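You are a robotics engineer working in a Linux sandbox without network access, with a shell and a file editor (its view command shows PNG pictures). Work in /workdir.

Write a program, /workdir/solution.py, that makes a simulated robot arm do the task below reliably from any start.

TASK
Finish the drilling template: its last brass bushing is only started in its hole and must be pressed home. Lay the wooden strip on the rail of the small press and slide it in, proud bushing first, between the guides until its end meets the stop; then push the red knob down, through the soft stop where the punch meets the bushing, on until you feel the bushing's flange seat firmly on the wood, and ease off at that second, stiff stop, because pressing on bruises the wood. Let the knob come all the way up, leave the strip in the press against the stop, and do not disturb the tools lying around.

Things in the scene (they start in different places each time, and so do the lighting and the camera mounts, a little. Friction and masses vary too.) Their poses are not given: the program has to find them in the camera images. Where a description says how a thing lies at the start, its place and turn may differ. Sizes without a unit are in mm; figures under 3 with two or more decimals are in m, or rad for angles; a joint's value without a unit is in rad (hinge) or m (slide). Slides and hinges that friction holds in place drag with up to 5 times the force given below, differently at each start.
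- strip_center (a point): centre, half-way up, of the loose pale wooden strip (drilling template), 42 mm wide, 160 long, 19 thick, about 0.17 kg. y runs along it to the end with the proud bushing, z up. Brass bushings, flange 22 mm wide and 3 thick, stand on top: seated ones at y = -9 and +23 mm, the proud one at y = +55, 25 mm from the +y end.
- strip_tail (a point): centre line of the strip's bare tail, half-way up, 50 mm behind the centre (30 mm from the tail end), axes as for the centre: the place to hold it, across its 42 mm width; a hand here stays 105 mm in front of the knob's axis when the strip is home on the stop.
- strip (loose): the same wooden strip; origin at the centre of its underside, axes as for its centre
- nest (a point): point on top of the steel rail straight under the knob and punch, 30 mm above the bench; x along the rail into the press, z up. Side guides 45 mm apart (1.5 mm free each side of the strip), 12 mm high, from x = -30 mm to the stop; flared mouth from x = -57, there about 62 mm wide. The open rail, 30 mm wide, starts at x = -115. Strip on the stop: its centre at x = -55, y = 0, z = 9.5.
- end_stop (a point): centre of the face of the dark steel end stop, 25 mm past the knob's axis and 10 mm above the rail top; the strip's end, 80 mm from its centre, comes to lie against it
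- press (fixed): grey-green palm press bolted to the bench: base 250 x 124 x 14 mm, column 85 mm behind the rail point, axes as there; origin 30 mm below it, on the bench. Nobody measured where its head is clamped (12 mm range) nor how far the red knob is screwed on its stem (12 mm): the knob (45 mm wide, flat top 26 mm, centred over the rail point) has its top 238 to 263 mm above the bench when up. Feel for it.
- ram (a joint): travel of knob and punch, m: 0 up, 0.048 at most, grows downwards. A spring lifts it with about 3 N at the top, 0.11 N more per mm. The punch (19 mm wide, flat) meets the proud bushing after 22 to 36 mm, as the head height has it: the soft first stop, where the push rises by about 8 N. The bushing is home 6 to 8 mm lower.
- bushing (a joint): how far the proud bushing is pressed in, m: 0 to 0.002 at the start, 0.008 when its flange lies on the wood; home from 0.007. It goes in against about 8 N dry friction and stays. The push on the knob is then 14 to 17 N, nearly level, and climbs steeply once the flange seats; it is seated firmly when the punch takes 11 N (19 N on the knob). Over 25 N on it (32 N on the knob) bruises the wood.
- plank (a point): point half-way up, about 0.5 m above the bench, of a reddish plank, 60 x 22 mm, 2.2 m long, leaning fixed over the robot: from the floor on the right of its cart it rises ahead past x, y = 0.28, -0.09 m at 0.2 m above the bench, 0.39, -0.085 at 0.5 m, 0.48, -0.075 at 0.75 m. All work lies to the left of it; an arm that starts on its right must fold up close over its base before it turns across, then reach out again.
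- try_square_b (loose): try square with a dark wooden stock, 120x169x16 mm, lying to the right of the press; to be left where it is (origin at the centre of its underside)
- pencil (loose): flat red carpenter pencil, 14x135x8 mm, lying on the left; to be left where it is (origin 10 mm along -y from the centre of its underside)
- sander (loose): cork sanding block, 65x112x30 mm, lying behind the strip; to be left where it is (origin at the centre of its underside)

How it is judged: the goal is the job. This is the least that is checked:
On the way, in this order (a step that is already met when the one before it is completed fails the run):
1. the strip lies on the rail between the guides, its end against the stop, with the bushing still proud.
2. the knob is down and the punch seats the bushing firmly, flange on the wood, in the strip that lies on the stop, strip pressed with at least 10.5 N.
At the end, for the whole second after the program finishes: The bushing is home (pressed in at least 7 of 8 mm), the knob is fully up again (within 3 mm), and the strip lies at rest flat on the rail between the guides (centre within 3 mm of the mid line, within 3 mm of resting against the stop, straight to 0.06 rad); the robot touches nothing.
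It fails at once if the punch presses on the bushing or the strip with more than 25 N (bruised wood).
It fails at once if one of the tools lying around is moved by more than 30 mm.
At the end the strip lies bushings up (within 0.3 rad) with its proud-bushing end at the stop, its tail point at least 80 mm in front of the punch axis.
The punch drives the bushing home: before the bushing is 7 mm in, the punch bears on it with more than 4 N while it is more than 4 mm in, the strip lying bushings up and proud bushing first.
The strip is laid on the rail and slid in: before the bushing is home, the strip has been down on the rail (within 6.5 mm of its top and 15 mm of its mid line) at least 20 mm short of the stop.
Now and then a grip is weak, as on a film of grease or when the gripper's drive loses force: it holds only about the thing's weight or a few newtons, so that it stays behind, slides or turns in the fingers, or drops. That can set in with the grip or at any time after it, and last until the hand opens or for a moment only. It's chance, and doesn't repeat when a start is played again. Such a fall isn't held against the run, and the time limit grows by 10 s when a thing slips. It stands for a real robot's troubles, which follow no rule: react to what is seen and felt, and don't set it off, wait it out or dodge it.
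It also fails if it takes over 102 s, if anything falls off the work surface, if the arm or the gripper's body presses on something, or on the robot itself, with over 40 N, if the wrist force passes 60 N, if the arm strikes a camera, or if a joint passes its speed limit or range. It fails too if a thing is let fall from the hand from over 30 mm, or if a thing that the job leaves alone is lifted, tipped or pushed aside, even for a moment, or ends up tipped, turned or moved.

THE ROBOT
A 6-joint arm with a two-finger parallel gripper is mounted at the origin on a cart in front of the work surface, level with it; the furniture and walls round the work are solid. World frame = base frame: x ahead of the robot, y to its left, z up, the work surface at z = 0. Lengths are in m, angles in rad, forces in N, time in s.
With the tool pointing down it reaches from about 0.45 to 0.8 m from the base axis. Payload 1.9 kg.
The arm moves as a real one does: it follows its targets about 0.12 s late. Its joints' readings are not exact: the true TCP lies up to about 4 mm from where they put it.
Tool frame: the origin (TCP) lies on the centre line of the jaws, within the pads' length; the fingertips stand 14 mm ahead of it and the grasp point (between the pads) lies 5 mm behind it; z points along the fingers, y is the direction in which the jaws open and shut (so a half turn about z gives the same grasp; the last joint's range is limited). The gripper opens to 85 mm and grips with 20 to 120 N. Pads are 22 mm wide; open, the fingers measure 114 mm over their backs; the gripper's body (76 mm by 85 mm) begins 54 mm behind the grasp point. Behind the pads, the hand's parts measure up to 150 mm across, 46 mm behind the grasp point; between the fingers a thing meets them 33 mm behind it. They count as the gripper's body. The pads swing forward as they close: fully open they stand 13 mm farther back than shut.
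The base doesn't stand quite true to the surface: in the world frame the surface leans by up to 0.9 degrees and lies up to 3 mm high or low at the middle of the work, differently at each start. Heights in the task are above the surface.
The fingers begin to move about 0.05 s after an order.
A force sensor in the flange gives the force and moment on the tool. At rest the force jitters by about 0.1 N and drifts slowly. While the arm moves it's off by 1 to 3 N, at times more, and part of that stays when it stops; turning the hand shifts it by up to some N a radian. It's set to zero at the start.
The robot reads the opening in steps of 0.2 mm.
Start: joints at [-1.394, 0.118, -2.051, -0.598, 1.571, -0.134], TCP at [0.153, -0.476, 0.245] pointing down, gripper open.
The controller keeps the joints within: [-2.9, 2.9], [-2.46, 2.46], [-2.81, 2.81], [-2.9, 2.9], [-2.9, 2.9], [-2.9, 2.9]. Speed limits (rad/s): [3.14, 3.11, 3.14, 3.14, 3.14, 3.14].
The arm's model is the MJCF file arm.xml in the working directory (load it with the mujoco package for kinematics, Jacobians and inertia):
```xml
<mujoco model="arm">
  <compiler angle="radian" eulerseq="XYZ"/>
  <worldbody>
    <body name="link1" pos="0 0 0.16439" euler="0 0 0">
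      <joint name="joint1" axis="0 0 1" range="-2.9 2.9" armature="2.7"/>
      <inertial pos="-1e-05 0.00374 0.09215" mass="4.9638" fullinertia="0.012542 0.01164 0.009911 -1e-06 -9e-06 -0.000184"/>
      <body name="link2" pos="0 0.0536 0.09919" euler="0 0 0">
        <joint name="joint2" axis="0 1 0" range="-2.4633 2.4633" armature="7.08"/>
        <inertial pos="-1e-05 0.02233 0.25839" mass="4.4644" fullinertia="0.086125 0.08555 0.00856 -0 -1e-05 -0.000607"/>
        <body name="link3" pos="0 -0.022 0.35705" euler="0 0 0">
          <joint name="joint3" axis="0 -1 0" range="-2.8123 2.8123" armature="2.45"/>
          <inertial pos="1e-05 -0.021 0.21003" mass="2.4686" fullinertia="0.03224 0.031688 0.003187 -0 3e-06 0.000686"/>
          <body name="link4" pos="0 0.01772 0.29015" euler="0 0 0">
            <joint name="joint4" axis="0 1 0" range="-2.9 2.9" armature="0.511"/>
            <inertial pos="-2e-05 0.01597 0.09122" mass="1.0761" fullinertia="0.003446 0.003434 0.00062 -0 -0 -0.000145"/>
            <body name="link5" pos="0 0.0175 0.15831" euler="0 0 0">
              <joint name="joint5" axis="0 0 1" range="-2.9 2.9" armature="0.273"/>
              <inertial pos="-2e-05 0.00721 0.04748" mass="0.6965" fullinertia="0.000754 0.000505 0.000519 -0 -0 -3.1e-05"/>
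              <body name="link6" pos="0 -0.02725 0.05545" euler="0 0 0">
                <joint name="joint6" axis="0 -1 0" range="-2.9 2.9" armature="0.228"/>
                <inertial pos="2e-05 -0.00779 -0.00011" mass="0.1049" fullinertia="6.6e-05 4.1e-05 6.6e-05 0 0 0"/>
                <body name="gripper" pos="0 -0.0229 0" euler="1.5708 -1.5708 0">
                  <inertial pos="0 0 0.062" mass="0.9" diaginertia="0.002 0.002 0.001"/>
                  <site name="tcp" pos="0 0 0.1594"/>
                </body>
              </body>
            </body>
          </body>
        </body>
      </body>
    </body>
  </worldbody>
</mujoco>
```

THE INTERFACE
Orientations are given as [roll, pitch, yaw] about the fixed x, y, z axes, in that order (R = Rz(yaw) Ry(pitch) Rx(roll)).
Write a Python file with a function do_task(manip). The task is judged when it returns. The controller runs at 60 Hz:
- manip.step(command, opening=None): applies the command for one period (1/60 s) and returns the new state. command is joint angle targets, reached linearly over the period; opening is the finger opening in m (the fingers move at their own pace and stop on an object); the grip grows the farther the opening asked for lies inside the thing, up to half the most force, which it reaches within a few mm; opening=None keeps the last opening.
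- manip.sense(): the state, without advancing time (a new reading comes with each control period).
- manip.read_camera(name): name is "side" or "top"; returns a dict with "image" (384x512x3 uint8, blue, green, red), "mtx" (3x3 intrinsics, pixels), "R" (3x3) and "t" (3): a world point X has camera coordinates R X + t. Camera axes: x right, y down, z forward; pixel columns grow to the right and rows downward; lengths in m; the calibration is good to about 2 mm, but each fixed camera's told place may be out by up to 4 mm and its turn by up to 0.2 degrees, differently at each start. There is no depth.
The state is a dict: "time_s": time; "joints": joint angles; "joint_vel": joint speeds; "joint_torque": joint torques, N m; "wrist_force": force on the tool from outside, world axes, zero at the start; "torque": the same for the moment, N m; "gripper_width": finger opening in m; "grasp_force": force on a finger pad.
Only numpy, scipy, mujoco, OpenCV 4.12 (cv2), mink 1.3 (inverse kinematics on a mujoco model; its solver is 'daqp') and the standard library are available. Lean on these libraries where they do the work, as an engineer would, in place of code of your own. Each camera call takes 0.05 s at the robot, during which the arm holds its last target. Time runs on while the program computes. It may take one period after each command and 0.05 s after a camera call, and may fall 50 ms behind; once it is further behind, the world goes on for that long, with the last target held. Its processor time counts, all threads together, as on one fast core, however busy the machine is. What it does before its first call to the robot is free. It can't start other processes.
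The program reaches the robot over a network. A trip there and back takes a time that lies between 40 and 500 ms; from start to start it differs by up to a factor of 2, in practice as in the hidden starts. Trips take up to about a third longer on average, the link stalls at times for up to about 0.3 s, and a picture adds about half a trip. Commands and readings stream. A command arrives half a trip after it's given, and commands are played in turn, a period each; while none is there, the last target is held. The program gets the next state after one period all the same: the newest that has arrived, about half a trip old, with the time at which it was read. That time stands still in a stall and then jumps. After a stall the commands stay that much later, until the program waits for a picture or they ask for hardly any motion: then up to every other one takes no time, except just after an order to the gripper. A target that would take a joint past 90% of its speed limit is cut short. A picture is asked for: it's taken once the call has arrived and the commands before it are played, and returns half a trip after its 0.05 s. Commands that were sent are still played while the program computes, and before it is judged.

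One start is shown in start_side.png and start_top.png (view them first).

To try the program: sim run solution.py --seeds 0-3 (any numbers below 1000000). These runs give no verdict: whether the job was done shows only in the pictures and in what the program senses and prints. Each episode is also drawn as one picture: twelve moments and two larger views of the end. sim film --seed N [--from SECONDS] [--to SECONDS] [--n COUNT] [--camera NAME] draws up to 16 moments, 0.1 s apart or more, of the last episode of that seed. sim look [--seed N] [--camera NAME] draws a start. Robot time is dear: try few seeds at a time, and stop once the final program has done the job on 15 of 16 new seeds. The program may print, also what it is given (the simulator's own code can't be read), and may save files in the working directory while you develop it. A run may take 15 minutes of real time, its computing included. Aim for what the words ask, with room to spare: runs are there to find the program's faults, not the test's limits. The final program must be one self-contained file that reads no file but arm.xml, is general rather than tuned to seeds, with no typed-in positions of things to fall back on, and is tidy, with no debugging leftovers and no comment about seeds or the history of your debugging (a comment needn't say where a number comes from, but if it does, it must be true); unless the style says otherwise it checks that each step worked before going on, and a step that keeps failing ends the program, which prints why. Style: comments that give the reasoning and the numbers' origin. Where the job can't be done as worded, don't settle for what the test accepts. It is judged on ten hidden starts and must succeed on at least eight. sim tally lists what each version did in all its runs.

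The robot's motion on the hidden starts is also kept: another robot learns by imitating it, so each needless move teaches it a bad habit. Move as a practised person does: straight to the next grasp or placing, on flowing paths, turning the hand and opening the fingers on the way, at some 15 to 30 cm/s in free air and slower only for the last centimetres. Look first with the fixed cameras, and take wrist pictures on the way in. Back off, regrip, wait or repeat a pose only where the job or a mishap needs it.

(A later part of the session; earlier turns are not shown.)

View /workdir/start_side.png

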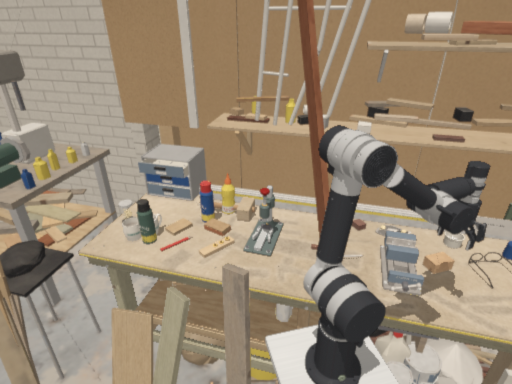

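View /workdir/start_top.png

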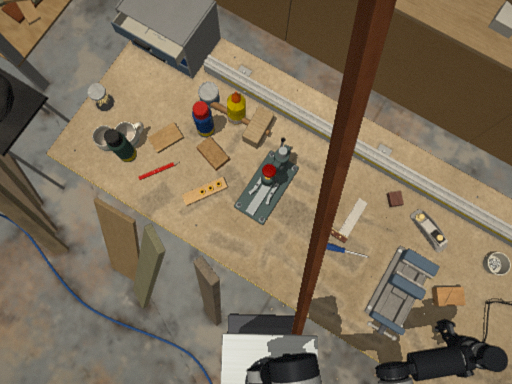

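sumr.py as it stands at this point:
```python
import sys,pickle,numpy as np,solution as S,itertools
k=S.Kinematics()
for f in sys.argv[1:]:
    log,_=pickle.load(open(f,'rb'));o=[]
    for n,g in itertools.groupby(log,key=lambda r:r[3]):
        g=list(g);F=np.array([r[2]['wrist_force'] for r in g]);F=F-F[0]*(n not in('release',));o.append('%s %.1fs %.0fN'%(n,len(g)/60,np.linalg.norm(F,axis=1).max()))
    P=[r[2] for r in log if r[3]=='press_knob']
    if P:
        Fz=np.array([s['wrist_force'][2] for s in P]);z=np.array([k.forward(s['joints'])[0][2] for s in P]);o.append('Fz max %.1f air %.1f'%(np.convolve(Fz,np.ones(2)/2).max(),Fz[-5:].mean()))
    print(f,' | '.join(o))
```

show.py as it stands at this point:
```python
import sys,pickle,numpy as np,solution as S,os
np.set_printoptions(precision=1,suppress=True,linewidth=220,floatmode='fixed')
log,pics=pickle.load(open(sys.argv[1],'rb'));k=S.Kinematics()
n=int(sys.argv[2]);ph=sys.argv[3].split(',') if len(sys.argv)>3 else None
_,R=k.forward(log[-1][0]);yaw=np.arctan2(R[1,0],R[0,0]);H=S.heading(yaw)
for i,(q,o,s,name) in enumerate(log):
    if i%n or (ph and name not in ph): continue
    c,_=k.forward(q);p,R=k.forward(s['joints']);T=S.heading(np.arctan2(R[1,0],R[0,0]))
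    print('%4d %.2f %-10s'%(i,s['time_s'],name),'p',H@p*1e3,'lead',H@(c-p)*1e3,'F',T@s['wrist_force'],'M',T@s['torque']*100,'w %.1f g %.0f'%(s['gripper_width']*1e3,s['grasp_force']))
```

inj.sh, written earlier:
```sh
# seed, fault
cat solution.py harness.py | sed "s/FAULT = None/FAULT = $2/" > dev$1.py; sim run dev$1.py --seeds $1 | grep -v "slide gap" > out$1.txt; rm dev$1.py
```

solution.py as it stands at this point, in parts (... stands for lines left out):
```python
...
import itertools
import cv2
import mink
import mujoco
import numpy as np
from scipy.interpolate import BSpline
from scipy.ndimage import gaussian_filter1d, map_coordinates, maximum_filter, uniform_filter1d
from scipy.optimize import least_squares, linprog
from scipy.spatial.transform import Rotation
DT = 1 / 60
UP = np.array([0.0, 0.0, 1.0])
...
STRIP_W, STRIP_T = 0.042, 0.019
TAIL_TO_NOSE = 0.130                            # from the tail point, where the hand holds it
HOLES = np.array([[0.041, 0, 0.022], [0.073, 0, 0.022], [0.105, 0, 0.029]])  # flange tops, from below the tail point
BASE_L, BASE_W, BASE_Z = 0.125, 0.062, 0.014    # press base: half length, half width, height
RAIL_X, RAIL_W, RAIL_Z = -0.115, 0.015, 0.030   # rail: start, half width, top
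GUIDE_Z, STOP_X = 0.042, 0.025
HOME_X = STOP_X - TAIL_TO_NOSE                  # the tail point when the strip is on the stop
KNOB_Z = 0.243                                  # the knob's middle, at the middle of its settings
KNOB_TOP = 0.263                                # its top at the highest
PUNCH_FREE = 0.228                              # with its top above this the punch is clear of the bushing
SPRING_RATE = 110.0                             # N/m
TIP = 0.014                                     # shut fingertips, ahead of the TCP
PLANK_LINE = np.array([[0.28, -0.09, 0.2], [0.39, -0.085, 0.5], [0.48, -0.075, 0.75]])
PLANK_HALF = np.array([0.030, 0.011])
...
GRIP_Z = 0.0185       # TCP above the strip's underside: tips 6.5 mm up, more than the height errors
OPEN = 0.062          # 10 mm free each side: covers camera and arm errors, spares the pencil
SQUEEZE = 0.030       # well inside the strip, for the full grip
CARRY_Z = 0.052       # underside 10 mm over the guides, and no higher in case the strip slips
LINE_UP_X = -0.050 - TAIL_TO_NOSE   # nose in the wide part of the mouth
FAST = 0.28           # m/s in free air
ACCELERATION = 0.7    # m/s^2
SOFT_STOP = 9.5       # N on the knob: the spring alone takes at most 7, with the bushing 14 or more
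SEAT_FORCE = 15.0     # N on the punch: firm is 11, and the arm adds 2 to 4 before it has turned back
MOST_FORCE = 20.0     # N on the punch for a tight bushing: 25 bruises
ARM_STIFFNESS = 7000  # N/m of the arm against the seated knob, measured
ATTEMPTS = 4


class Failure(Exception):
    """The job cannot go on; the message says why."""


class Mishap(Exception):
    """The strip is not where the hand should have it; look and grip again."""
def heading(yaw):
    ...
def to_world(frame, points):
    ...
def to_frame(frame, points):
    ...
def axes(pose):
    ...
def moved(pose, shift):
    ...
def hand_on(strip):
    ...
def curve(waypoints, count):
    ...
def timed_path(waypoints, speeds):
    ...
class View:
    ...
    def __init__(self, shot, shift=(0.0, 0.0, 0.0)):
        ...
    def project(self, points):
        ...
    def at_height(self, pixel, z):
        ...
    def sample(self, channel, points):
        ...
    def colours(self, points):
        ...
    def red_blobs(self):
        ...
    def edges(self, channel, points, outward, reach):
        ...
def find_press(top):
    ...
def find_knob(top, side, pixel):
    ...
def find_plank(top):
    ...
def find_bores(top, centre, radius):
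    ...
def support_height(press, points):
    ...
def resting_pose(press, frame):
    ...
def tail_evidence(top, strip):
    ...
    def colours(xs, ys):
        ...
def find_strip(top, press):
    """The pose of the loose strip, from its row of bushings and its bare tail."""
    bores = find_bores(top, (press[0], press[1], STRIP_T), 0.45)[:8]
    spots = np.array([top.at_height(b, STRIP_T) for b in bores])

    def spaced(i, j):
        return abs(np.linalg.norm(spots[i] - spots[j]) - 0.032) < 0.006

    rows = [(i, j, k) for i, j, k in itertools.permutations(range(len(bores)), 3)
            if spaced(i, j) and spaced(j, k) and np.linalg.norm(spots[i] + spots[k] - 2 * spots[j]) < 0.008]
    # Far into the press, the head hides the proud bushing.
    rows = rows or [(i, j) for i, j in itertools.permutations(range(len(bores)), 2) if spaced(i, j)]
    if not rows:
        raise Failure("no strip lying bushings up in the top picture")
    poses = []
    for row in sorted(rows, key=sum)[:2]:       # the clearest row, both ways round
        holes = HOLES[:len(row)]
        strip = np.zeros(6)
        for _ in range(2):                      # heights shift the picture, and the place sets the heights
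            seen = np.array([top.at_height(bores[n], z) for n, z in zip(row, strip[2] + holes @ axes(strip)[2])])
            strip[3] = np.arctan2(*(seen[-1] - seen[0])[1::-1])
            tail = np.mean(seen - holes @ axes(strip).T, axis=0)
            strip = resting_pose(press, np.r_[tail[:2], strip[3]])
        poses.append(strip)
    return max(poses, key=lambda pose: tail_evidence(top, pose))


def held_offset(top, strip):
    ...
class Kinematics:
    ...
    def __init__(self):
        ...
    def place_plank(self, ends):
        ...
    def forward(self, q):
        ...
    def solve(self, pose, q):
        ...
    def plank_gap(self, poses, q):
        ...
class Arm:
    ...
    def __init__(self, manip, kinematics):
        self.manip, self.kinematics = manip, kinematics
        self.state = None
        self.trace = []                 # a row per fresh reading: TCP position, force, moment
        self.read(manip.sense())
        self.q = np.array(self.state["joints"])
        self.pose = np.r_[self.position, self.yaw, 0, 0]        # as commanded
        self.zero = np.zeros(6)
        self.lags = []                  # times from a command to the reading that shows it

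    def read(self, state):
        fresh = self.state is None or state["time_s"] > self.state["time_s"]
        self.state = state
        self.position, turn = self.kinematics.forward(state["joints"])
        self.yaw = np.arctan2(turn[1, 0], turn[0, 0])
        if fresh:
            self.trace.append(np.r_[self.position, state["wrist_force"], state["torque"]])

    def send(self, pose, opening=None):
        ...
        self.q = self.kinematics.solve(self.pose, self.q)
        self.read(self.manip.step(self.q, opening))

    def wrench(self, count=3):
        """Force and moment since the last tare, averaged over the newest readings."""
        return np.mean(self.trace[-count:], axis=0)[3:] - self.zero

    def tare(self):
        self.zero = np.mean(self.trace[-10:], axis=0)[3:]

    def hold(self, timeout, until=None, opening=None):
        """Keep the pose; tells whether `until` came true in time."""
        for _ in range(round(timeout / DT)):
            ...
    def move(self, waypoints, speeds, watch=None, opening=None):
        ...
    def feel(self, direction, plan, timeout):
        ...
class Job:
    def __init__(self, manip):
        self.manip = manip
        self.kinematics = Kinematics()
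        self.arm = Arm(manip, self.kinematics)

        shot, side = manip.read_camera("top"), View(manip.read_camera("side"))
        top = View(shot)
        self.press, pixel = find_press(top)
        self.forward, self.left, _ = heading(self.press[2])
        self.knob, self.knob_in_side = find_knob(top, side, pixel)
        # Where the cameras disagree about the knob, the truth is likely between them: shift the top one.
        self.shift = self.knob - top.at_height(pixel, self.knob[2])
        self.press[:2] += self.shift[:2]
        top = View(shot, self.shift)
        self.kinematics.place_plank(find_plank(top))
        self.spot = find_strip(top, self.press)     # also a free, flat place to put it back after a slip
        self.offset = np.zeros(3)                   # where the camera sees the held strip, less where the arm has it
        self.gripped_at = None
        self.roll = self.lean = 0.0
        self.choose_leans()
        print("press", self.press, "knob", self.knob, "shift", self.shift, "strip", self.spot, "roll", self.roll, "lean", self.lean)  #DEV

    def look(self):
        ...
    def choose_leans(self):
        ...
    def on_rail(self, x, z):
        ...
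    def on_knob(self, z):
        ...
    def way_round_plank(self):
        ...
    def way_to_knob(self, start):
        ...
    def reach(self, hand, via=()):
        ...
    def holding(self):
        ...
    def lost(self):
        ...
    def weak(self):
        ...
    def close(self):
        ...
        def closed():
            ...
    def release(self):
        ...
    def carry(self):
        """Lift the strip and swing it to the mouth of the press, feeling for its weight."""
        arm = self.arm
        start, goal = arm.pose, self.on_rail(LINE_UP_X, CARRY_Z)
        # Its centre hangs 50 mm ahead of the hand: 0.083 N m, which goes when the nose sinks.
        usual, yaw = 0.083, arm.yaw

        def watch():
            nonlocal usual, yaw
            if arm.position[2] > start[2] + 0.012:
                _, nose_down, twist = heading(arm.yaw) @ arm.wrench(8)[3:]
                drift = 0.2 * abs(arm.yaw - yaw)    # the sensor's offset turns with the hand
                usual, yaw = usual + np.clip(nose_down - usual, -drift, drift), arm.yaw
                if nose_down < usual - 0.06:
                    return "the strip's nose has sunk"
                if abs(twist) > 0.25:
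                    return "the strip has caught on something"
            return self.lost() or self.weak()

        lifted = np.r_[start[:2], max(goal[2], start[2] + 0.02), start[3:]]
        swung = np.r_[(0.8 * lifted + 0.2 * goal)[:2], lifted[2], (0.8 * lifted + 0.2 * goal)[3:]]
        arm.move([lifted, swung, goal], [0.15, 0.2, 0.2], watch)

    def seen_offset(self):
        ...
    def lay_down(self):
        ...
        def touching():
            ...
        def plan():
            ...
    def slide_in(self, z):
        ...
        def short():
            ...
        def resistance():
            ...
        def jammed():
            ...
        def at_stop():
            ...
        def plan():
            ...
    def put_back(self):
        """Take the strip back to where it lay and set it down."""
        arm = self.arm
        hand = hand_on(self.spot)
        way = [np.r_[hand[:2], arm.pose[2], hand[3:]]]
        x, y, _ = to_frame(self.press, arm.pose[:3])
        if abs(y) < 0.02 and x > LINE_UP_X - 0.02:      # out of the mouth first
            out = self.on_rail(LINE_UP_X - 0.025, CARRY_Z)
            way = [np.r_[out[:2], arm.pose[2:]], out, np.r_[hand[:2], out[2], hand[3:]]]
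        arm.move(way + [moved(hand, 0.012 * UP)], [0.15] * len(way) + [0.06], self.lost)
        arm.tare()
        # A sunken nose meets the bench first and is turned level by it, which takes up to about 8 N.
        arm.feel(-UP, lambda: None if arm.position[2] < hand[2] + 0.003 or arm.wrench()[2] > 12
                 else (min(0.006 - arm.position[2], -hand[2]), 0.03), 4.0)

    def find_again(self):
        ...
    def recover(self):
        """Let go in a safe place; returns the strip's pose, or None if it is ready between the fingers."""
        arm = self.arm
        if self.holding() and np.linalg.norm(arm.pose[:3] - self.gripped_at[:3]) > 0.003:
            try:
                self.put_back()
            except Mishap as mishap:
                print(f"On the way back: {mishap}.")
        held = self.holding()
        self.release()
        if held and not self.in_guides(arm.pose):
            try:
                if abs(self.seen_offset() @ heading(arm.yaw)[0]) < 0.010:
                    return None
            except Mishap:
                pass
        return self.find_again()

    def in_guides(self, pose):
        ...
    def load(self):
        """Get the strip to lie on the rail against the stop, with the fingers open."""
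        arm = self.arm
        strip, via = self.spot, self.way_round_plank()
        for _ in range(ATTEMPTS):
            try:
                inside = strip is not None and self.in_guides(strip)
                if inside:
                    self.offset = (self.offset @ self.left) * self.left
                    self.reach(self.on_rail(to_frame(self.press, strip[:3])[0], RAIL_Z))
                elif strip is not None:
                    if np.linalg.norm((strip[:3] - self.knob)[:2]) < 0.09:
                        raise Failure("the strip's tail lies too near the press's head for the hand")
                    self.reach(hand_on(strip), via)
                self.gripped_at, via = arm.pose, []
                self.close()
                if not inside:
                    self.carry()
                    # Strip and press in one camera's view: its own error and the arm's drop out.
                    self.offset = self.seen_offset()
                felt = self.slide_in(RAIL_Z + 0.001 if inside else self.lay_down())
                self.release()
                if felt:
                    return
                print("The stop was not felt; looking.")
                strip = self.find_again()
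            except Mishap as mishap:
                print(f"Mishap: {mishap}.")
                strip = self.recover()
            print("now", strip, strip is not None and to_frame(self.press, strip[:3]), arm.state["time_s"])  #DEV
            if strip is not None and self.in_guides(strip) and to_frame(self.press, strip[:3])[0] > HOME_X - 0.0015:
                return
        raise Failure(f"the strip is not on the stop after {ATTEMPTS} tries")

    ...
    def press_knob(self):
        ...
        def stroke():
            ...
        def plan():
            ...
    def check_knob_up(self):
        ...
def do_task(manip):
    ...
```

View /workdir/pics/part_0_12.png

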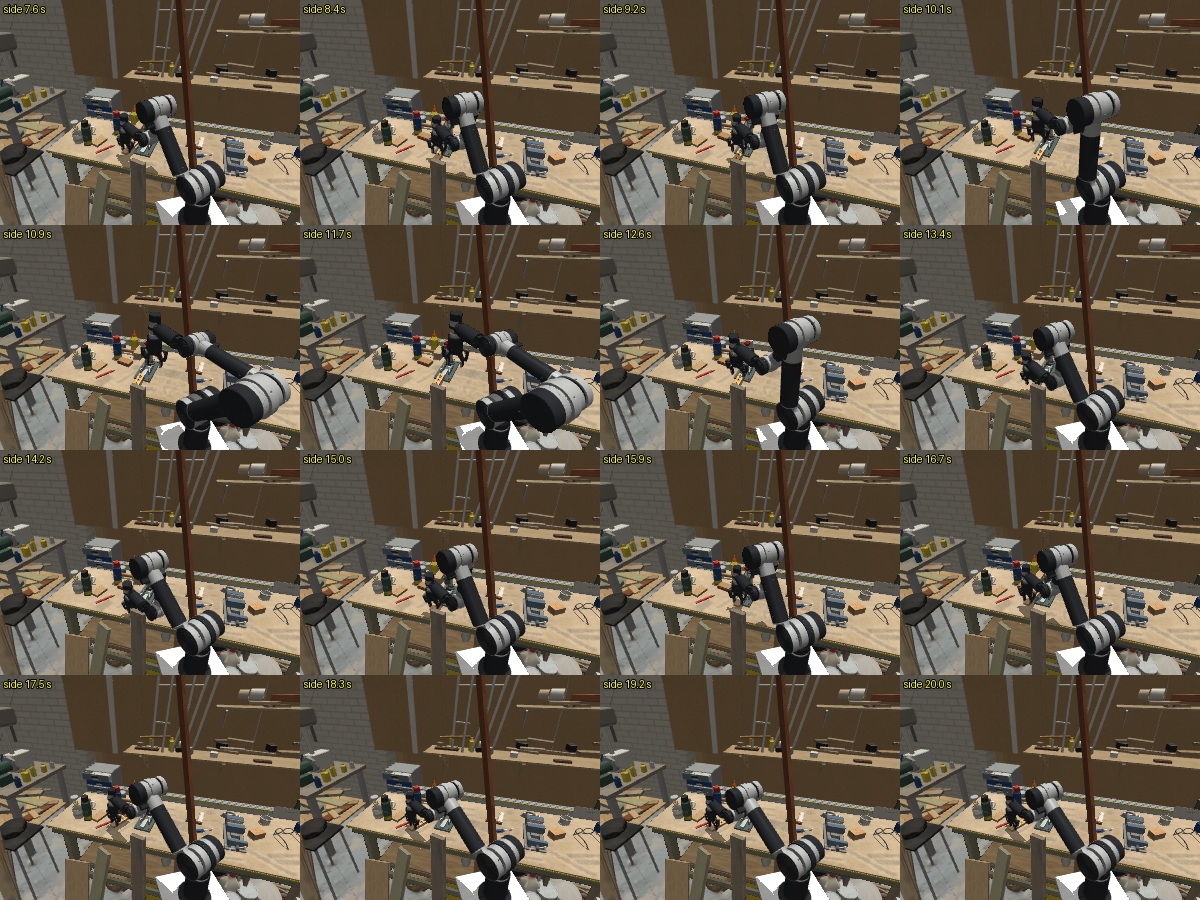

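```bash
cd /workdir; python3 - <<'E'
s=open('solution.py').read()
s=s.replace("        self.yaw = np.arctan2(turn[1, 0], turn[0, 0])\n","        self.yaw, self.pitch = np.arctan2(turn[1, 0], turn[0, 0]), np.arcsin(turn[2, 0])\n")
s=s.replace("usual, yaw = 0.083, arm.yaw","usual, yaw, pitch = 0.083, arm.yaw, arm.pitch").replace("nonlocal usual, yaw","nonlocal usual, yaw, pitch")
s=s.replace('''                drift = 0.2 * abs(arm.yaw - yaw)    # the sensor's offset turns with the hand
                usual, yaw = usual + np.clip(nose_down - usual, -drift, drift), arm.yaw
''','''                # The sensor's offset turns with the hand, and tilting adds the hand's own weight.
                drift = 0.2 * abs(arm.yaw - yaw) + 1.5 * abs(arm.pitch - pitch)
                usual, yaw, pitch = usual + np.clip(nose_down - usual, -drift, drift), arm.yaw, arm.pitch
''')
s=s.replace('''    # Far into the press, the head hides the proud bushing.
    rows = rows or [(i, j) for i, j in itertools.permutations(range(len(bores)), 2) if spaced(i, j)]
''','''    # Close to the press's head, that may hide the proud bushing.
    rows = rows or [(i, j) for i, j in itertools.permutations(range(len(bores)), 2)
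                    if spaced(i, j) and np.linalg.norm(spots[j, :2] - press[:2]) < 0.11]
''')
s=s.replace("        hand = hand_on(self.spot)\n        way =","        hand = self.grip_pose = hand_on(self.spot)\n        way =").replace("gripped_at","grip_pose")
s=s.replace('''        if held and not self.in_guides(arm.pose):
            try:
''','''        if held and not self.in_guides(arm.pose):
            arm.move([self.grip_pose], 0.04)
            try:
''')
open('solution.py','w').write(s)
E
rm logs/*; bash inj.sh 13 "('slide_in',10,0.0421,9999,1)"; bash inj.sh 14 "('seen_offset',1,0.0421,9999,1)"; bash inj.sh 15 "('carry',85,0.0421,25,1)"; bash inj.sh 16 "('slide_in',45,0.05,20,0)"; cat out1[3456].txt; python3 sumr.py logs/*
```

```text
seed 13: ran (28.57 s)
  peaks (forces smoothed over 0.04 s; joint_speed as a share of its limit): {'wrist_N': 32.32, 'joint_speed': 0.42}
  printed:
    press [ 0.6859  0.094  -0.5487] knob [0.6884 0.0947 0.2377] shift [-0.0003 -0.001   0.    ] strip [ 0.5412  0.3586 -0.     -0.5834  0.      0.    ] roll 0.0 lean 0.0
    grip 0.040572 59.77782726287842
    held [[-0.1, -0.2, 0.0], [0.5, -0.2, -0.0]]
    laid -0.0001958286455162328 [-0.4127  0.2534  3.1792 -0.028  -0.0754  0.0023]
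    FAULT ('slide_in', 10, 0.0421, 9999, 1) 9.4167
    stop 0.004006008416949369 False [-0.305   0.6278  1.6352  0.0071 -0.0896  0.0156]
    The stop was not felt; looking.
    now [ 0.592   0.1524  0.03   -0.5479  0.      0.    ] [-0.1106  0.0009  0.03  ] 14.35
    grip 0.042532 61.0
    stop -0.0005288845423126465 True [-4.3334  1.5794 10.2794  0.116   0.8664 -0.0254]
    pressed (np.float64(-0.23824789101036223), np.float64(0.008439352838224307), np.float64(15.68029507419522), np.float64(15.641720774476783)) delay 0.55 [-20.8069   1.1095  23.2614   0.3025   4.2611   0.0167]
    knob 0.17063829787232976 0.06170212765957217
    The bushing is seated and the strip lies on the stop.
    log logs/2026.pkl
seed 13 drawn, picture: /workdir/pics/film_31_13.png
1 run
seed 14: ran (23.0 s, 0.13 s of it while the program computed)
  peaks (forces smoothed over 0.04 s; joint_speed as a share of its limit): {'wrist_N': 28.7, 'joint_speed': 0.44}
  printed:
    press [ 0.618   0.0079 -0.3029] knob [0.616  0.0096 0.2465] shift [-0.0002 -0.0007 -0.    ] strip [ 0.5511  0.304  -0.     -1.4521  0.      0.    ] roll 0.1 lean 0.39999999999999997
    grip 0.040572 55.19433081150055
    FAULT ('seen_offset', 1, 0.0421, 9999, 1) 8.025
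    held [[0.6, 2.6, 0.0], [0.2, 2.4, 0.0]]
    laid 0.005914235762209508 [ 0.2643 -0.3738  0.2334  0.0078 -0.1289  0.0203]
    stop 0.004142667277017564 False [-3.5583 -0.5963  0.6148 -0.0333  0.465  -0.0828]
    The stop was not felt; looking.
    now [ 0.517   0.0416  0.03   -0.306   0.      0.    ] [-0.1064  0.0021  0.03  ] 13.8083
    pressed (np.float64(-0.2429676938137317), np.float64(0.007521903282797809), np.float64(15.084719093321361), np.float64(15.027261979893929)) delay 0.5166666666666666 [-13.806    4.4474  22.8043  -0.7759   2.6357  -0.9971]
    knob 0.0 0.0
    The bushing is seated and the strip lies on the stop.
    log logs/2051.pkl
seed 14 drawn, picture: /workdir/pics/film_32_14.png
1 run
seed 15: ran (36.43 s)
  peaks (forces smoothed over 0.04 s; joint_speed as a share of its limit): {'wrist_N': 31.46, 'joint_speed': 0.44}
  printed:
    press [ 0.6764  0.0785 -0.6328] knob [0.6776 0.0765 0.2441] shift [-0.0003 -0.0008  0.    ] strip [ 0.5806  0.3423 -0.     -0.9262  0.      0.    ] roll 0.0 lean 0.0
    grip 0.040572 57.83440947532654
    FAULT ('carry', 85, 0.0421, 25, 1) 7.3417
    held [[-3.5, 0.3, 0.0], [-4.1, 0.0, -0.0]]
    Mishap: the strip is not square between the fingers.
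    now [ 0.485   0.2209  0.0055 -0.6321 -0.1151 -0.1572] [-0.2385  0.0017  0.0055] 11.55
    grip 0.040572 54.83010470867157
    Mishap: the strip's nose has sunk.
    held [[1.0, 0.2, 0.0], [0.9, -0.0, 0.0], [0.6, -0.1, -0.0]]
    now None False 19.6583
    grip 0.040572 63.611626625061035
    held [[2.0, 0.8, -0.0], [2.5, 1.1, 0.0]]
    laid -0.0017043536719261176 [ 0.1648 -0.1538  1.7939 -0.0044 -0.1023 -0.0164]
    stop -0.0011277887672184184 True [-3.5561  2.5697  0.9909  0.4148  0.5404 -0.0915]
    pressed (np.float64(-0.24160115538611884), np.float64(0.007476517969474378), np.float64(15.267047467518317), np.float64(15.257621309587936)) delay 0.5666666666666667 [-18.9782   5.4275  23.0587   1.1181   3.7804   0.0295]
    knob 0.03361344537816535 0.07042817126850309
    The bushing is seated and the strip lies on the stop.
    log logs/2076.pkl
seed 15 drawn, picture: /workdir/pics/film_33_15.png
1 run
seed 16: ran (28.38 s, 0.12 s of it while the program computed)
  peaks (forces smoothed over 0.04 s; joint_speed as a share of its limit): {'wrist_N': 29.86, 'joint_speed': 0.42}
  printed:
    press [ 0.692   0.0434 -0.5146] knob [0.6914 0.0463 0.2541] shift [0.0004 0.0013 0.    ] strip [ 0.5622  0.3651 -0.     -1.0377  0.      0.    ] roll 0.0 lean 0.19999999999999998
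    grip 0.040572 58.684417605400085
    held [[-0.0, 1.0, 0.0], [-0.9, 0.4, -0.0]]
    laid 0.0019162599733203722 [-0.5603  0.2601  2.7702 -0.0585 -0.0012  0.0006]
    FAULT ('slide_in', 45, 0.05, 20, 0) 10.2917
    Mishap: the strip is not square between the fingers.
    now [ 0.5714  0.1092  0.03   -0.4855  0.      0.    ] [-0.1374 -0.0021  0.03  ] 12.4417
    grip 0.040572 62.08059310913086
    stop -0.0006017071688338427 True [-6.5177  1.5235  9.6379  0.2478  1.2339 -0.0785]
    pressed (np.float64(-0.2449274802188464), np.float64(0.00807903929067516), np.float64(15.005858586139826), np.float64(15.0)) delay 0.5833333333333333 [-17.5445   1.3331  22.8826  -0.4292   3.4141  -0.541 ]
    knob 0.3608695652173992 -0.005217391304341845
    The bushing is seated and the strip lies on the stop.
    log logs/2102.pkl
seed 16 drawn, picture: /workdir/pics/film_34_16.png
1 run
logs/2026.pkl reach 5.0s 2N | close 0.4s 6N | carry 1.7s 7N | seen_offset 0.2s 1N | lay_down 1.3s 4N | slide_in 3.2s 7N | release 0.2s 1N | find_again 1.4s 2N | reach 1.6s 2N | close 0.4s 1N | slide_in 1.4s 11N | release 0.2s 19N | press_knob 8.2s 32N | check_knob_up 0.2s 1N | Fz max 26.1 air -0.7
logs/2051.pkl reach 4.9s 2N | close 0.4s 10N | carry 2.3s 19N | seen_offset 0.2s 1N | lay_down 0.6s 2N | slide_in 3.0s 5N | release 0.2s 3N | find_again 1.4s 2N | press_knob 7.1s 30N | check_knob_up 0.2s 1N | Fz max 26.7 air -0.4
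logs/2076.pkl reach 5.1s 3N | close 0.4s 6N | carry 1.7s 5N | seen_offset 0.2s 1N | lay_down 0.2s 0N | release 0.3s 1N | find_again 2.5s 2N | reach 2.4s 3N | close 0.4s 12N | carry 1.4s 9N | put_back 3.0s 14N | release 0.3s 15N | recover 0.2s 1N | seen_offset 0.2s 1N | close 0.5s 21N | carry 1.7s 34N | seen_offset 0.2s 1N | lay_down 1.5s 2N | slide_in 2.4s 8N | release 0.3s 10N | press_knob 7.7s 32N | check_knob_up 0.2s 1N | Fz max 26.6 air -0.3
logs/2102.pkl reach 5.1s 2N | close 0.4s 7N | carry 2.0s 9N | seen_offset 0.2s 1N | lay_down 1.1s 3N | slide_in 1.2s 8N | release 0.0s 2N | find_again 1.4s 12N | reach 1.6s 2N | close 0.5s 9N | slide_in 2.5s 8N | release 0.2s 16N | press_knob 8.8s 31N | check_knob_up 0.2s 1N | Fz max 26.3 air -0.1
```

```bash
cd /workdir; python3 - <<'E'
import pickle,numpy as np,solution as S,itertools
np.set_printoptions(precision=3,suppress=True,linewidth=200)
log,_=pickle.load(open('logs/2076.pkl','rb'));k=S.Kinematics()
G=[(n,list(g)) for n,g in itertools.groupby(log,key=lambda r:r[3])]
i=[i for i,(n,g) in enumerate(G) if n=='carry'][1]
for n,g in G[i-1:i+2]:
  for q,o,s,_ in g[:90:5]:
    p,R=k.forward(s['joints']);y=np.arctan2(R[1,0],R[0,0]);print(n,p,'%.3f %.3f'%(y,np.arcsin(R[2,0])),S.heading(y)@s['torque'],S.heading(y)@s['wrist_force'])
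E
python3 show.py logs/2102.pkl 4 release,find_again | head -14
```

```text
close [0.478 0.227 0.031] -0.628 0.193 [0.025 0.096 0.007] [-1.535 -0.426 -0.264]
close [0.48  0.226 0.027] -0.629 0.193 [0.032 0.09  0.015] [-1.363 -0.378  0.234]
close [0.481 0.225 0.024] -0.630 0.194 [0.028 0.092 0.016] [-1.225 -0.174 -0.297]
close [0.481 0.224 0.024] -0.631 0.194 [0.032 0.09  0.014] [-0.86  -0.746  0.25 ]
close [0.482 0.224 0.024] -0.632 0.195 [0.026 0.085 0.006] [-1.079 -0.631  0.016]
close [0.482 0.223 0.024] -0.632 0.196 [-0.202  0.093  0.025] [-3.296 -1.189 11.935]
carry [0.482 0.223 0.024] -0.632 0.196 [0.044 0.19  0.008] [-2.924 -0.357  5.674]
carry [0.483 0.223 0.025] -0.632 0.196 [0.047 0.18  0.028] [-1.738 -0.225  1.155]
carry [0.483 0.223 0.025] -0.632 0.196 [0.15  0.123 0.049] [-2.304  0.167  4.147]
carry [0.483 0.223 0.025] -0.632 0.196 [-0.084  0.174 -0.013] [-2.493 -1.073  4.578]
carry [0.483 0.223 0.025] -0.632 0.196 [-0.072  0.179 -0.009] [-2.599 -0.753  4.8  ]
carry [0.483 0.223 0.026] -0.632 0.195 [0.03  0.312 0.012] [-0.804 -0.121 -2.625]
carry [0.483 0.223 0.033] -0.632 0.194 [0.027 0.293 0.003] [-1.175 -0.59  -2.902]
carry [0.483 0.223 0.043] -0.632 0.194 [0.02  0.295 0.001] [-0.348 -0.568 -2.351]
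carry [0.485 0.222 0.056] -0.632 0.193 [0.024 0.263 0.018] [-0.194  0.068 -1.267]
carry [0.486 0.221 0.065] -0.632 0.188 [0.036 0.238 0.022] [-0.846  0.257 -0.804]
carry [0.487 0.218 0.069] -0.632 0.176 [0.006 0.28  0.011] [-1.95  -0.383 -1.415]
carry [0.491 0.216 0.069] -0.631 0.160 [0.021 0.284 0.014] [-1.862 -0.439 -1.119]
carry [0.498 0.21  0.068] -0.630 0.127 [0.021 0.262 0.01 ] [-1.879 -0.222 -0.468]
carry [0.509 0.202 0.068] -0.630 0.089 [0.031 0.163 0.017] [-1.694 -0.968 -0.939]
carry [0.52  0.195 0.069] -0.632 0.053 [0.021 0.074 0.006] [-0.599 -0.792 -1.487]
carry [0.528 0.189 0.069] -0.634 0.027 [0.026 0.012 0.013] [-1.054 -0.494 -2.039]
carry [0.533 0.185 0.069] -0.635 0.011 [0.023 0.003 0.008] [-0.279 -0.7   -1.814]
put_back [0.534 0.184 0.069] -0.635 0.006 [0.02  0.03  0.015] [-1.063 -0.582 -1.474]
put_back [0.534 0.184 0.069] -0.634 0.001 [0.024 0.057 0.01 ] [-1.513 -0.526 -1.439]
put_back [0.534 0.184 0.069] -0.633 -0.000 [0.026 0.066 0.005] [-1.026 -0.726 -1.317]
put_back [0.534 0.184 0.07 ] -0.633 -0.000 [0.038 0.069 0.01 ] [-1.107 -0.686 -1.377]
put_back [0.535 0.185 0.07 ] -0.633 0.000 [0.024 0.079 0.004] [-1.27  -0.592 -1.751]
put_back [0.533 0.186 0.071] -0.634 0.000 [ 0.022 -0.014 -0.001] [ 0.105 -0.506 -1.927]
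put_back [0.527 0.19  0.071] -0.637 0.000 [ 0.025  0.063 -0.008] [-0.401 -0.373 -2.006]
put_back [0.52  0.195 0.07 ] -0.635 -0.001 [ 0.014  0.135 -0.001] [-1.401 -0.142 -1.979]
put_back [0.516 0.198 0.07 ] -0.633 -0.001 [ 0.015  0.145 -0.015] [-0.83  -0.654 -1.62 ]
put_back [0.515 0.201 0.07 ] -0.637 -0.001 [-0.028  0.116 -0.029] [-0.718 -1.628 -2.307]
put_back [0.518 0.206 0.072] -0.648 0.002 [-0.023  0.064 -0.005] [-0.77  -1.647 -1.479]
put_back [0.522 0.214 0.073] -0.665 0.003 [ 0.011  0.068 -0.019] [-0.238 -1.33  -0.91 ]
put_back [0.527 0.224 0.073] -0.684 0.003 [ 0.034  0.077 -0.014] [-1.02  -1.127 -1.316]
put_back [0.532 0.235 0.073] -0.708 0.003 [ 0.029  0.086 -0.018] [-0.451 -0.522 -1.52 ]
put_back [0.537 0.246 0.073] -0.730 0.003 [ 0.034  0.085 -0.014] [-0.617 -1.456 -1.237]
put_back [0.541 0.256 0.073] -0.750 0.003 [ 0.023  0.091 -0.011] [-0.516 -0.681 -0.859]
put_back [0.546 0.267 0.073] -0.772 0.002 [ 0.034  0.087 -0.018] [-0.665 -0.092 -0.918]
put_back [0.552 0.279 0.073] -0.797 0.002 [ 0.037  0.08  -0.012] [-1.368 -0.779 -1.828]
 596 10.74 release    p [459.9 374.0  51.3] lead [11.2 -0.0  0.1] F [0.3 1.4 0.3] M [ 5.4 -2.2 -1.1] w 50.0 g 0
 600 10.81 find_again p [464.5 374.0  51.3] lead [ 6.6 -0.0  0.1] F [0.3 1.1 0.3] M [ 4.5 -2.5 -1.1] w 50.0 g 0
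 604 10.88 find_again p [468.4 374.0  51.4] lead [ 2.7 -0.0  0.8] F [0.6 1.4 0.5] M [ 5.4 -3.4 -1.9] w 46.5 g 0
 608 10.94 find_again p [470.8 374.2  51.9] lead [ 0.3 -0.2  3.5] F [ 0.2  0.7 -2.5] M [-3.1 -1.8 -1.9] w 41.9 g 12
 612 11.01 find_again p [471.2 374.0  51.6] lead [-0.2  0.2 10.0] F [0.4 1.4 0.5] M [ 6.6 -2.8 -1.8] w 51.4 g 0
 616 11.07 find_again p [470.9 373.8  51.2] lead [-0.2  1.0 19.6] F [0.5 1.0 0.1] M [ 5.5 -2.0 -1.0] w 60.8 g 0
 620 11.13 find_again p [470.4 373.5  50.7] lead [-0.4  2.6 32.5] F [ 0.7  1.3 -0.5] M [ 5.7 -3.8 -1.0] w 61.9 g 0
 624 11.21 find_again p [469.6 373.0  52.5] lead [-1.2  5.7 45.8] F [ 0.6  1.7 -1.0] M [ 7.6 -5.2 -0.2] w 61.9 g 0
 628 11.28 find_again p [469.5 372.9  58.8] lead [-3.5 10.3 56.1] F [ 0.7  1.0 -1.4] M [ 6.3 -5.2  0.1] w 61.9 g 0
 632 11.34 find_again p [469.8 373.1  68.9] lead [-6.9 15.6 60.6] F [ 1.1  2.2 -2.3] M [ 7.1 -4.8 -1.1] w 61.9 g 0
 636 11.41 find_again p [470.1 373.7  81.6] lead [-10.2  21.4  59.3] F [ 1.3  1.4 -1.6] M [ 4.0 -7.9 -0.7] w 61.9 g 0
 640 11.47 find_again p [469.3 376.0  96.7] lead [-12.4  27.8  54.0] F [ 1.5  1.3 -1.8] M [ 4.2 -7.8 -0.8] w 61.9 g 0
 644 11.54 find_again p [467.6 380.3 113.1] lead [-13.6  35.9  46.6] F [ 1.6  1.6 -0.2] M [ 3.4 -6.9  0.7] w 61.9 g 0
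 648 11.61 find_again p [465.4 386.1 128.1] lead [-14.1  45.8  39.1] F [ 0.7  0.4 -0.1] M [ 3.9 -5.9 -0.3] w 61.9 g 0
```

```bash
cd /workdir; python3 - <<'E'
s=open('solution.py').read()
s=s.replace("        self.trace = []                 # a row per fresh reading: TCP position, force, moment\n","        self.trace = []                 # a row per fresh reading: TCP position, force, moment\n        self.times = []\n")
s=s.replace('''state["wrist_force"], state["torque"]])
''','''state["wrist_force"], state["torque"]])
            self.times.append(state["time_s"])
''')
s=s.replace('''    def tare(self):''','''    def acceleration(self, count):
        times = np.array(self.times[-count:])
        return 2 * np.polyfit(times - times[-1], np.array(self.trace[-count:])[:, :3], 2)[0]

    def tare(self):''')
s=s.replace('''                _, nose_down, twist = heading(arm.yaw) @ arm.wrench(8)[3:]
''','''                _, nose_down, twist = heading(arm.yaw) @ arm.wrench(9)[3:]
                # Inertia of the hand (0.9 kg, 62 mm below the sensor) and the strip (0.17 kg, 170 mm).
                nose_down -= 0.085 * heading(arm.yaw)[0] @ arm.acceleration(9)
''')
s=s.replace('''                if nose_down < usual - 0.06:''','''                MARG.append(nose_down - usual)  #DEV
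                if nose_down < usual - 0.06:''').replace("ATTEMPTS = 4\n","ATTEMPTS = 4\nMARG = []  #DEV\n")
s=s.replace("[0.15, 0.2, 0.2], watch)\n","[0.15, 0.2, 0.2], watch)\n        print('margin', min(MARG))  #DEV\n")
s=s.replace("> HOME_X - 0.0015:","> HOME_X - 0.002:")
open('solution.py','w').write(s)
E
cat > rep.py <<'E'
import pickle,numpy as np,solution as S,itertools,glob
k=S.Kinematics()
for f in glob.glob('logs/*'):
  log,_=pickle.load(open(f,'rb'))
  class M:
    def sense(s): return log[0][2]
  a=S.Arm(M(),k);prev=None;out=[]
  for q,o,s,n in log:
    a.read(s)
    if n=='close' and s['gripper_width']>.059: a.tare()
    if n=='carry':
        if prev!='carry': z0=a.position[2];u,y,p=.083,a.yaw,a.pitch;out.append([])
        if a.position[2]>z0+.0105:
            m=(S.heading(a.yaw)@a.wrench(9)[3:])[1]-.085*S.heading(a.yaw)[0]@a.acceleration(9);d=.2*abs(a.yaw-y)+1.5*abs(a.pitch-p);u+=np.clip(m-u,-d,d);y,p=a.yaw,a.pitch;out[-1].append((m,m-u))
    prev=n
  for o in out: print(f,'min margin %.3f'%min(v for _,v in o),' '.join('%.0f'%(m*100) for m,_ in o[::4]))
E
python3 rep.py
```

```text
logs/2076.pkl min margin -0.001 12 13 13 13 13 13 11 11 11 11 11 11 11 10 10 10 10
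logs/2076.pkl min margin -0.010 21 20 19 18 17 15 15 14 12 8 4 1 -1
logs/2076.pkl min margin -0.002 12 13 13 12 12 12 12 11 11 11 10 10 10 10 10 10 9
logs/2026.pkl min margin -0.015 9 8 8 7 7 7 8 8 8 6 8 8 8 9 9 9 8 8
logs/2102.pkl min margin -0.015 9 8 7 7 8 9 9 9 9 8 8 8 8 8 8 7 7 7 7 6 6 6
logs/2051.pkl min margin 0.000 11 12 12 11 11 11 11 12 13 13 13 13 13 13 14 14 14 14 14 14 14 14 13 13 13 13 13 12
```

```bash
cd /workdir; rm logs/*; cat solution.py harness.py > dev.py; sim run dev.py --seeds 100-107 | grep -v drawn | sed 's/np.float64//g; s/(forces.*limit)//' | cut -c1-190; python3 sumr.py logs/*
```

```text
seed 100: ran (21.47 s, 0.07 s of it while the program computed)
  peaks : {'wrist_N': 31.81, 'joint_speed': 0.42}
  printed:
    slide gap 0.08370576419865834
    press [ 0.6514  0.1102 -0.6388] knob [0.6553 0.1127 0.2411] shift [ 0.0006  0.0021 -0.    ] strip [ 0.5982  0.3516 -0.     -1.3186  0.      0.    ] roll 0.0 lean 0.0
    grip 0.040572 62.31322646141052
    margin -0.008031153626133894
    held [[-3.3, 0.8, -0.0], [-2.9, 1.4, 0.0]]
    laid 0.0009629725634590636 [-0.689   0.0526  2.7183 -0.0468 -0.0406 -0.0078]
    stop -0.0022122705033753576 True [-2.9308  4.1224  0.286   0.6763  0.4405  0.0163]
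    pressed ((-0.23823434608161703), (0.007354970810089456), (15.543715226291281), (15.493171489155667)) delay 0.5666666666666667 [-19.6103  -1.3659  23.616   -0.2766   3.9255   0.0011]
    knob -0.05742411812963155 -0.06275635767022436
    The bushing is seated and the strip lies on the stop.
    log logs/2206.pkl
seed 101: ran (22.46 s, 0.09 s of it while the program computed)
  peaks : {'wrist_N': 28.48, 'joint_speed': 0.42}
  printed:
    slide gap 0.010527399000708936
    press [ 0.6097  0.0048 -0.4113] knob [0.6054 0.0073 0.243 ] shift [-0.0003 -0.0009  0.    ] strip [ 0.5512  0.3049 -0.     -0.9657  0.      0.    ] roll 0.04 lean 0.35
    grip 0.04018 64.4061005115509
    margin -0.0018499735770937248
    held [[0.4, 2.1, 0.0], [0.4, 1.7, -0.0]]
    laid 0.0010350845585981178 [-0.0417 -0.2885  1.4325  0.0078 -0.0975 -0.0214]
    stop -0.0024620575375894904 True [-4.7388  1.7538  5.7031  0.3358  0.6045 -0.0879]
    pressed ((-0.2328438029641437), (0.007558262547711553), (15.0092832767892), (15.0)) delay 0.5833333333333333 [-13.7733   3.3854  23.3492  -0.7176   2.6141  -0.831 ]
    knob 0.1383333333333212 0.10249999999999204
    The bushing is seated and the strip lies on the stop.
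    log logs/2207.pkl
seed 102: ran (48.08 s, 0.09 s of it while the program computed)
  peaks : {'wrist_N': 7.79, 'joint_speed': 0.41}
  printed:
    slide gap 0.01005460574275317
    press [ 0.6685 -0.0041 -0.4097] knob [ 0.6692 -0.006   0.2346] shift [-0.0009 -0.0026  0.    ] strip [ 0.5291  0.2918 -0.     -0.4815  0.      0.    ] roll 0.06 lean 0.39999999999999997
    grip 0.040572 57.540287375450134
    margin -0.014732203692891063
    held [[1.4, 0.9, -0.0], [1.3, 0.3, 0.0], [-12.2, -2.7, 0.0]]
    Mishap: the strip is not seen straight in the hand.
    held [[0.9, 0.8, 0.0], [0.5, -0.1, -0.0]]
    now None False 12.1417
    grip 0.040572 62.893885374069214
    margin -0.014732203692891063
    held [[1.7, 0.1, -0.0], [1.5, 0.9, -0.0], [-11.8, -3.3, -0.0]]
    Mishap: the strip is not seen straight in the hand.
    held [[1.2, 0.2, -0.0], [0.7, -0.2, 0.0], [-11.6, -7.6, 0.0]]
    now [ 0.5311  0.294  -0.     -0.506   0.      0.    ] [-0.2448  0.2187  0.    ] 21.675
    grip 0.040572 58.09649348258972
    margin -0.014732203692891063
    held [[1.3, 0.9, 0.0], [1.2, 0.2, -0.0], [-12.4, -2.4, -0.0]]
    Mishap: the strip is not seen straight in the hand.
    held [[0.5, 0.5, -0.0], [0.5, -0.1, 0.0], [-11.7, -7.2, 0.0]]
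    now [ 0.5304  0.2938 -0.     -0.5004  0.      0.    ] [-0.2453  0.2182  0.    ] 33.8833
    grip 0.040572 62.67394423484802
    margin -0.014732203692891063
    held [[1.4, -0.4, 0.0], [1.3, 0.6, -0.0], [-12.7, -2.4, 0.0]]
    Mishap: the strip is not seen straight in the hand.
    held [[0.5, 0.5, 0.0], [0.5, -0.1, -0.0], [-11.7, -7.2, -0.0]]
    now [ 0.5308  0.2943 -0.     -0.5067  0.      0.    ] [-0.2451  0.2188  0.    ] 46.35
    Stopped: the strip is not on the stop after 4 tries.
    log logs/2208.pkl
seed 103: ran (22.67 s, 0.08 s of it while the program computed)
  peaks : {'wrist_N': 27.71, 'joint_speed': 0.42}
  printed:
    slide gap 0.015975101476962118
    press [ 0.6764  0.0415 -0.3127] knob [0.6746 0.0412 0.2314] shift [-0.0003 -0.0009  0.    ] strip [ 0.5523  0.3097 -0.     -0.9472  0.      0.    ] roll 0.0 lean 0.24999999999999997
    grip 0.040572 54.979525208473206
    margin -0.0008017471875946536
    held [[5.6, 4.9, 0.0], [5.6, 3.8, 0.0]]
    laid 0.0003148184028448353 [-0.6124  0.6026  1.0884 -0.0176 -0.0816 -0.0134]
    stop -0.002380876618625627 True [-5.0568  1.6037  1.9711  0.1381  0.7162 -0.005 ]
    pressed ((-0.23392312533201032), (0.008003243197468368), (15.07975523632151), (15.0)) delay 0.5833333333333333 [-13.2665   3.6236  22.6963  -0.2222   2.6385  -0.5569]
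    knob -0.07707509881424812 0.004347826086956275
    The bushing is seated and the strip lies on the stop.
    log logs/2210.pkl
seed 104: ran (20.93 s, 0.07 s of it while the program computed)
  peaks : {'wrist_N': 32.51, 'joint_speed': 0.42}
  printed:
    slide gap 0.050990588215965235
    press [ 0.6423  0.0599 -0.5985] knob [0.644  0.059  0.2466] shift [0.0001 0.0002 0.    ] strip [ 0.5603  0.322  -0.     -0.8994  0.      0.    ] roll 0.0 lean 0.09999999999999999
    grip 0.040768 61.045435667037964
    margin -0.0006801501258184156
    held [[0.4, 1.2, -0.0], [-0.6, 0.6, 0.0]]
    laid -0.00017178221386965342 [ 0.1398  0.3974  2.6117 -0.0112 -0.0941  0.0176]
    stop -0.0012991593906997445 True [-4.3899  2.2223  0.3589  0.2636  0.668  -0.2014]
    pressed ((-0.24127022386347977), (0.007170707404811322), (15.514487310343407), (15.431954322662133)) delay 0.55 [-20.0051   4.4293  23.4013   0.5958   3.9541  -0.2567]
    knob 0.15006002400960483 0.08523409363743895
    The bushing is seated and the strip lies on the stop.
    log logs/2245.pkl
seed 105: ran (22.85 s, 0.08 s of it while the program computed)
  peaks : {'wrist_N': 31.59, 'joint_speed': 0.42}
  printed:
    slide gap 0.03667580588412277
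    press [ 0.6242  0.0607 -0.4507] knob [0.6245 0.0608 0.2448] shift [-0.001  -0.0037 -0.    ] strip [ 0.5817  0.3464 -0.     -0.6299  0.      0.    ] roll 0.0 lean 0.15
    grip 0.040768 62.695921964987065
    margin -0.005522940439966012
    held [[2.2, 2.0, 0.0], [1.7, 0.6, -0.0]]
    laid 0.0012885759541173825 [ 0.2727  0.2417  1.1864 -0.0218 -0.0886 -0.0124]
    stop -0.0017806076750388478 True [-2.2129  6.8039  0.406   1.2152  0.2899  0.6396]
    pressed ((-0.239460689869175), (0.008368881445621451), (15.315849599481629), (15.271990248699982)) delay 0.6166666666666667 [-19.1009   2.5589  23.6674   0.0048   3.7984  -0.4335]
    knob 0.395796064400713 0.2951699463327486
    The bushing is seated and the strip lies on the stop.
    log logs/2248.pkl
seed 106: ran (23.96 s, 0.07 s of it while the program computed)
  peaks : {'wrist_N': 28.81, 'joint_speed': 0.45}
  printed:
    slide gap 0.010762440138809955
    press [ 0.6943 -0.027  -0.4688] knob [ 0.6914 -0.0278  0.2371] shift [0.0006 0.0017 0.    ] strip [ 0.6316  0.2554 -0.     -1.576   0.      0.    ] roll 0.12 lean 0.44999999999999996
    grip 0.040768 61.20669699332211
    margin 0.0
    held [[-0.6, 2.8, -0.0], [-0.7, 2.2, 0.0]]
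    laid 0.001778631638632698 [ 0.2462  0.1389  2.289  -0.0173 -0.0828  0.0082]
    stop -0.0010503110998945075 True [-5.0892  1.4723  2.2761  0.1239  0.7293 -0.3286]
    pressed ((-0.23525659597912332), (0.006893406280166908), (15.062656406830683), (15.0)) delay 0.75 [-14.4153   7.1067  22.5468  -0.4551   2.6363  -1.1318]
    The bushing is seated and the strip lies on the stop.
    log logs/2256.pkl
seed 107: ran (23.23 s, 0.05 s of it while the program computed)
  peaks : {'wrist_N': 30.48, 'joint_speed': 0.43}
  printed:
    slide gap 0.017786903811372927
    press [ 0.6274  0.0314 -0.3564] knob [0.6285 0.0331 0.2339] shift [0.0007 0.0021 0.    ] strip [ 0.5477  0.3505 -0.     -1.3892  0.      0.    ] roll 0.0 lean 0.24999999999999997
    grip 0.040572 55.18181025981903
    margin -0.033132734900220256
    held [[0.2, 0.8, 0.0], [0.3, 0.7, -0.0]]
    laid 0.0013367442581130595 [-0.4369  0.5223  2.8176 -0.0254 -0.0445  0.003 ]
    stop -0.0012126610553412354 True [-5.3627  1.7379  2.1897  0.2189  0.8376  0.0201]
    pressed ((-0.23550622620648268), (0.008779564637916237), (15.612588693825671), (15.481505870868327)) delay 0.6833333333333333 [-17.5961   2.7032  23.3473  -0.448    3.4663  -0.727 ]
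    knob -0.2953407778205701 0.09433962264151319
    The bushing is seated and the strip lies on the stop.
    log logs/2273.pkl
8 run
logs/2206.pkl reach 5.1s 2N | close 0.4s 4N | carry 1.8s 13N | seen_offset 0.2s 1N | lay_down 1.2s 3N | slide_in 2.1s 6N | release 0.3s 8N | press_knob 7.3s 33N | check_knob_up 0.2s 1N | Fz max 27.2 air -0.5
logs/2207.pkl reach 4.9s 3N | close 0.5s 16N | carry 2.1s 7N | seen_offset 0.2s 1N | lay_down 1.5s 2N | slide_in 2.0s 8N | release 0.2s 23N | press_knob 8.0s 29N | check_knob_up 0.2s 1N | Fz max 26.8 air -0.5
logs/2208.pkl reach 4.9s 3N | close 0.4s 9N | carry 1.9s 15N | seen_offset 0.2s 1N | put_back 3.1s 2N | release 0.2s 5N | recover 0.2s 0N | seen_offset 0.2s 0N | close 0.4s 21N | carry 1.9s 5N | seen_offset 0.2s 1N | put_back 3.1s 2N | release 0.2s 3N | recover 0.2s 1N | seen_offset 0.2s 0N | find_again 2.7s 2N | reach 2.7s 2N | close 0.4s 8N | carry 1.9s 18N | seen_offset 0.2s 1N | put_back 3.1s 2N | release 0.2s 5N | recover 0.2s 0N | seen_offset 0.2s 0N | find_again 2.7s 2N | reach 2.7s 2N | close 0.4s 20N | carry 1.9s 3N | seen_offset 0.2s 1N | put_back 3.4s 2N | release 0.2s 4N | recover 0.2s 0N | seen_offset 0.2s 0N | find_again 2.7s 2N
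logs/2210.pkl reach 4.9s 2N | close 0.4s 9N | carry 2.0s 17N | seen_offset 0.2s 1N | lay_down 1.3s 2N | slide_in 2.1s 10N | release 0.3s 23N | press_knob 8.4s 28N | check_knob_up 0.2s 1N | Fz max 25.4 air -1.5
logs/2245.pkl reach 5.0s 2N | close 0.4s 8N | carry 1.7s 18N | seen_offset 0.2s 1N | lay_down 1.3s 4N | slide_in 2.3s 6N | release 0.2s 9N | press_knob 6.9s 33N | check_knob_up 0.2s 1N | Fz max 27.1 air -0.7
logs/2248.pkl reach 5.1s 3N | close 0.4s 5N | carry 2.0s 12N | seen_offset 0.2s 1N | lay_down 1.1s 2N | slide_in 2.6s 23N | release 0.3s 11N | press_knob 8.3s 33N | check_knob_up 0.2s 1N | Fz max 26.8 air -1.2
logs/2256.pkl reach 5.1s 2N | close 0.6s 5N | carry 2.2s 7N | seen_offset 0.2s 2N | lay_down 1.1s 2N | slide_in 2.5s 7N | release 0.3s 12N | press_knob 8.7s 29N | check_knob_up 0.2s 1N | Fz max 25.0 air -1.1
logs/2273.pkl reach 5.0s 2N | close 0.6s 19N | carry 2.3s 8N | seen_offset 0.2s 1N | lay_down 1.1s 3N | slide_in 2.2s 10N | release 0.2s 24N | press_knob 8.8s 31N | check_knob_up 0.2s 1N | Fz max 26.6 air -0.5
```

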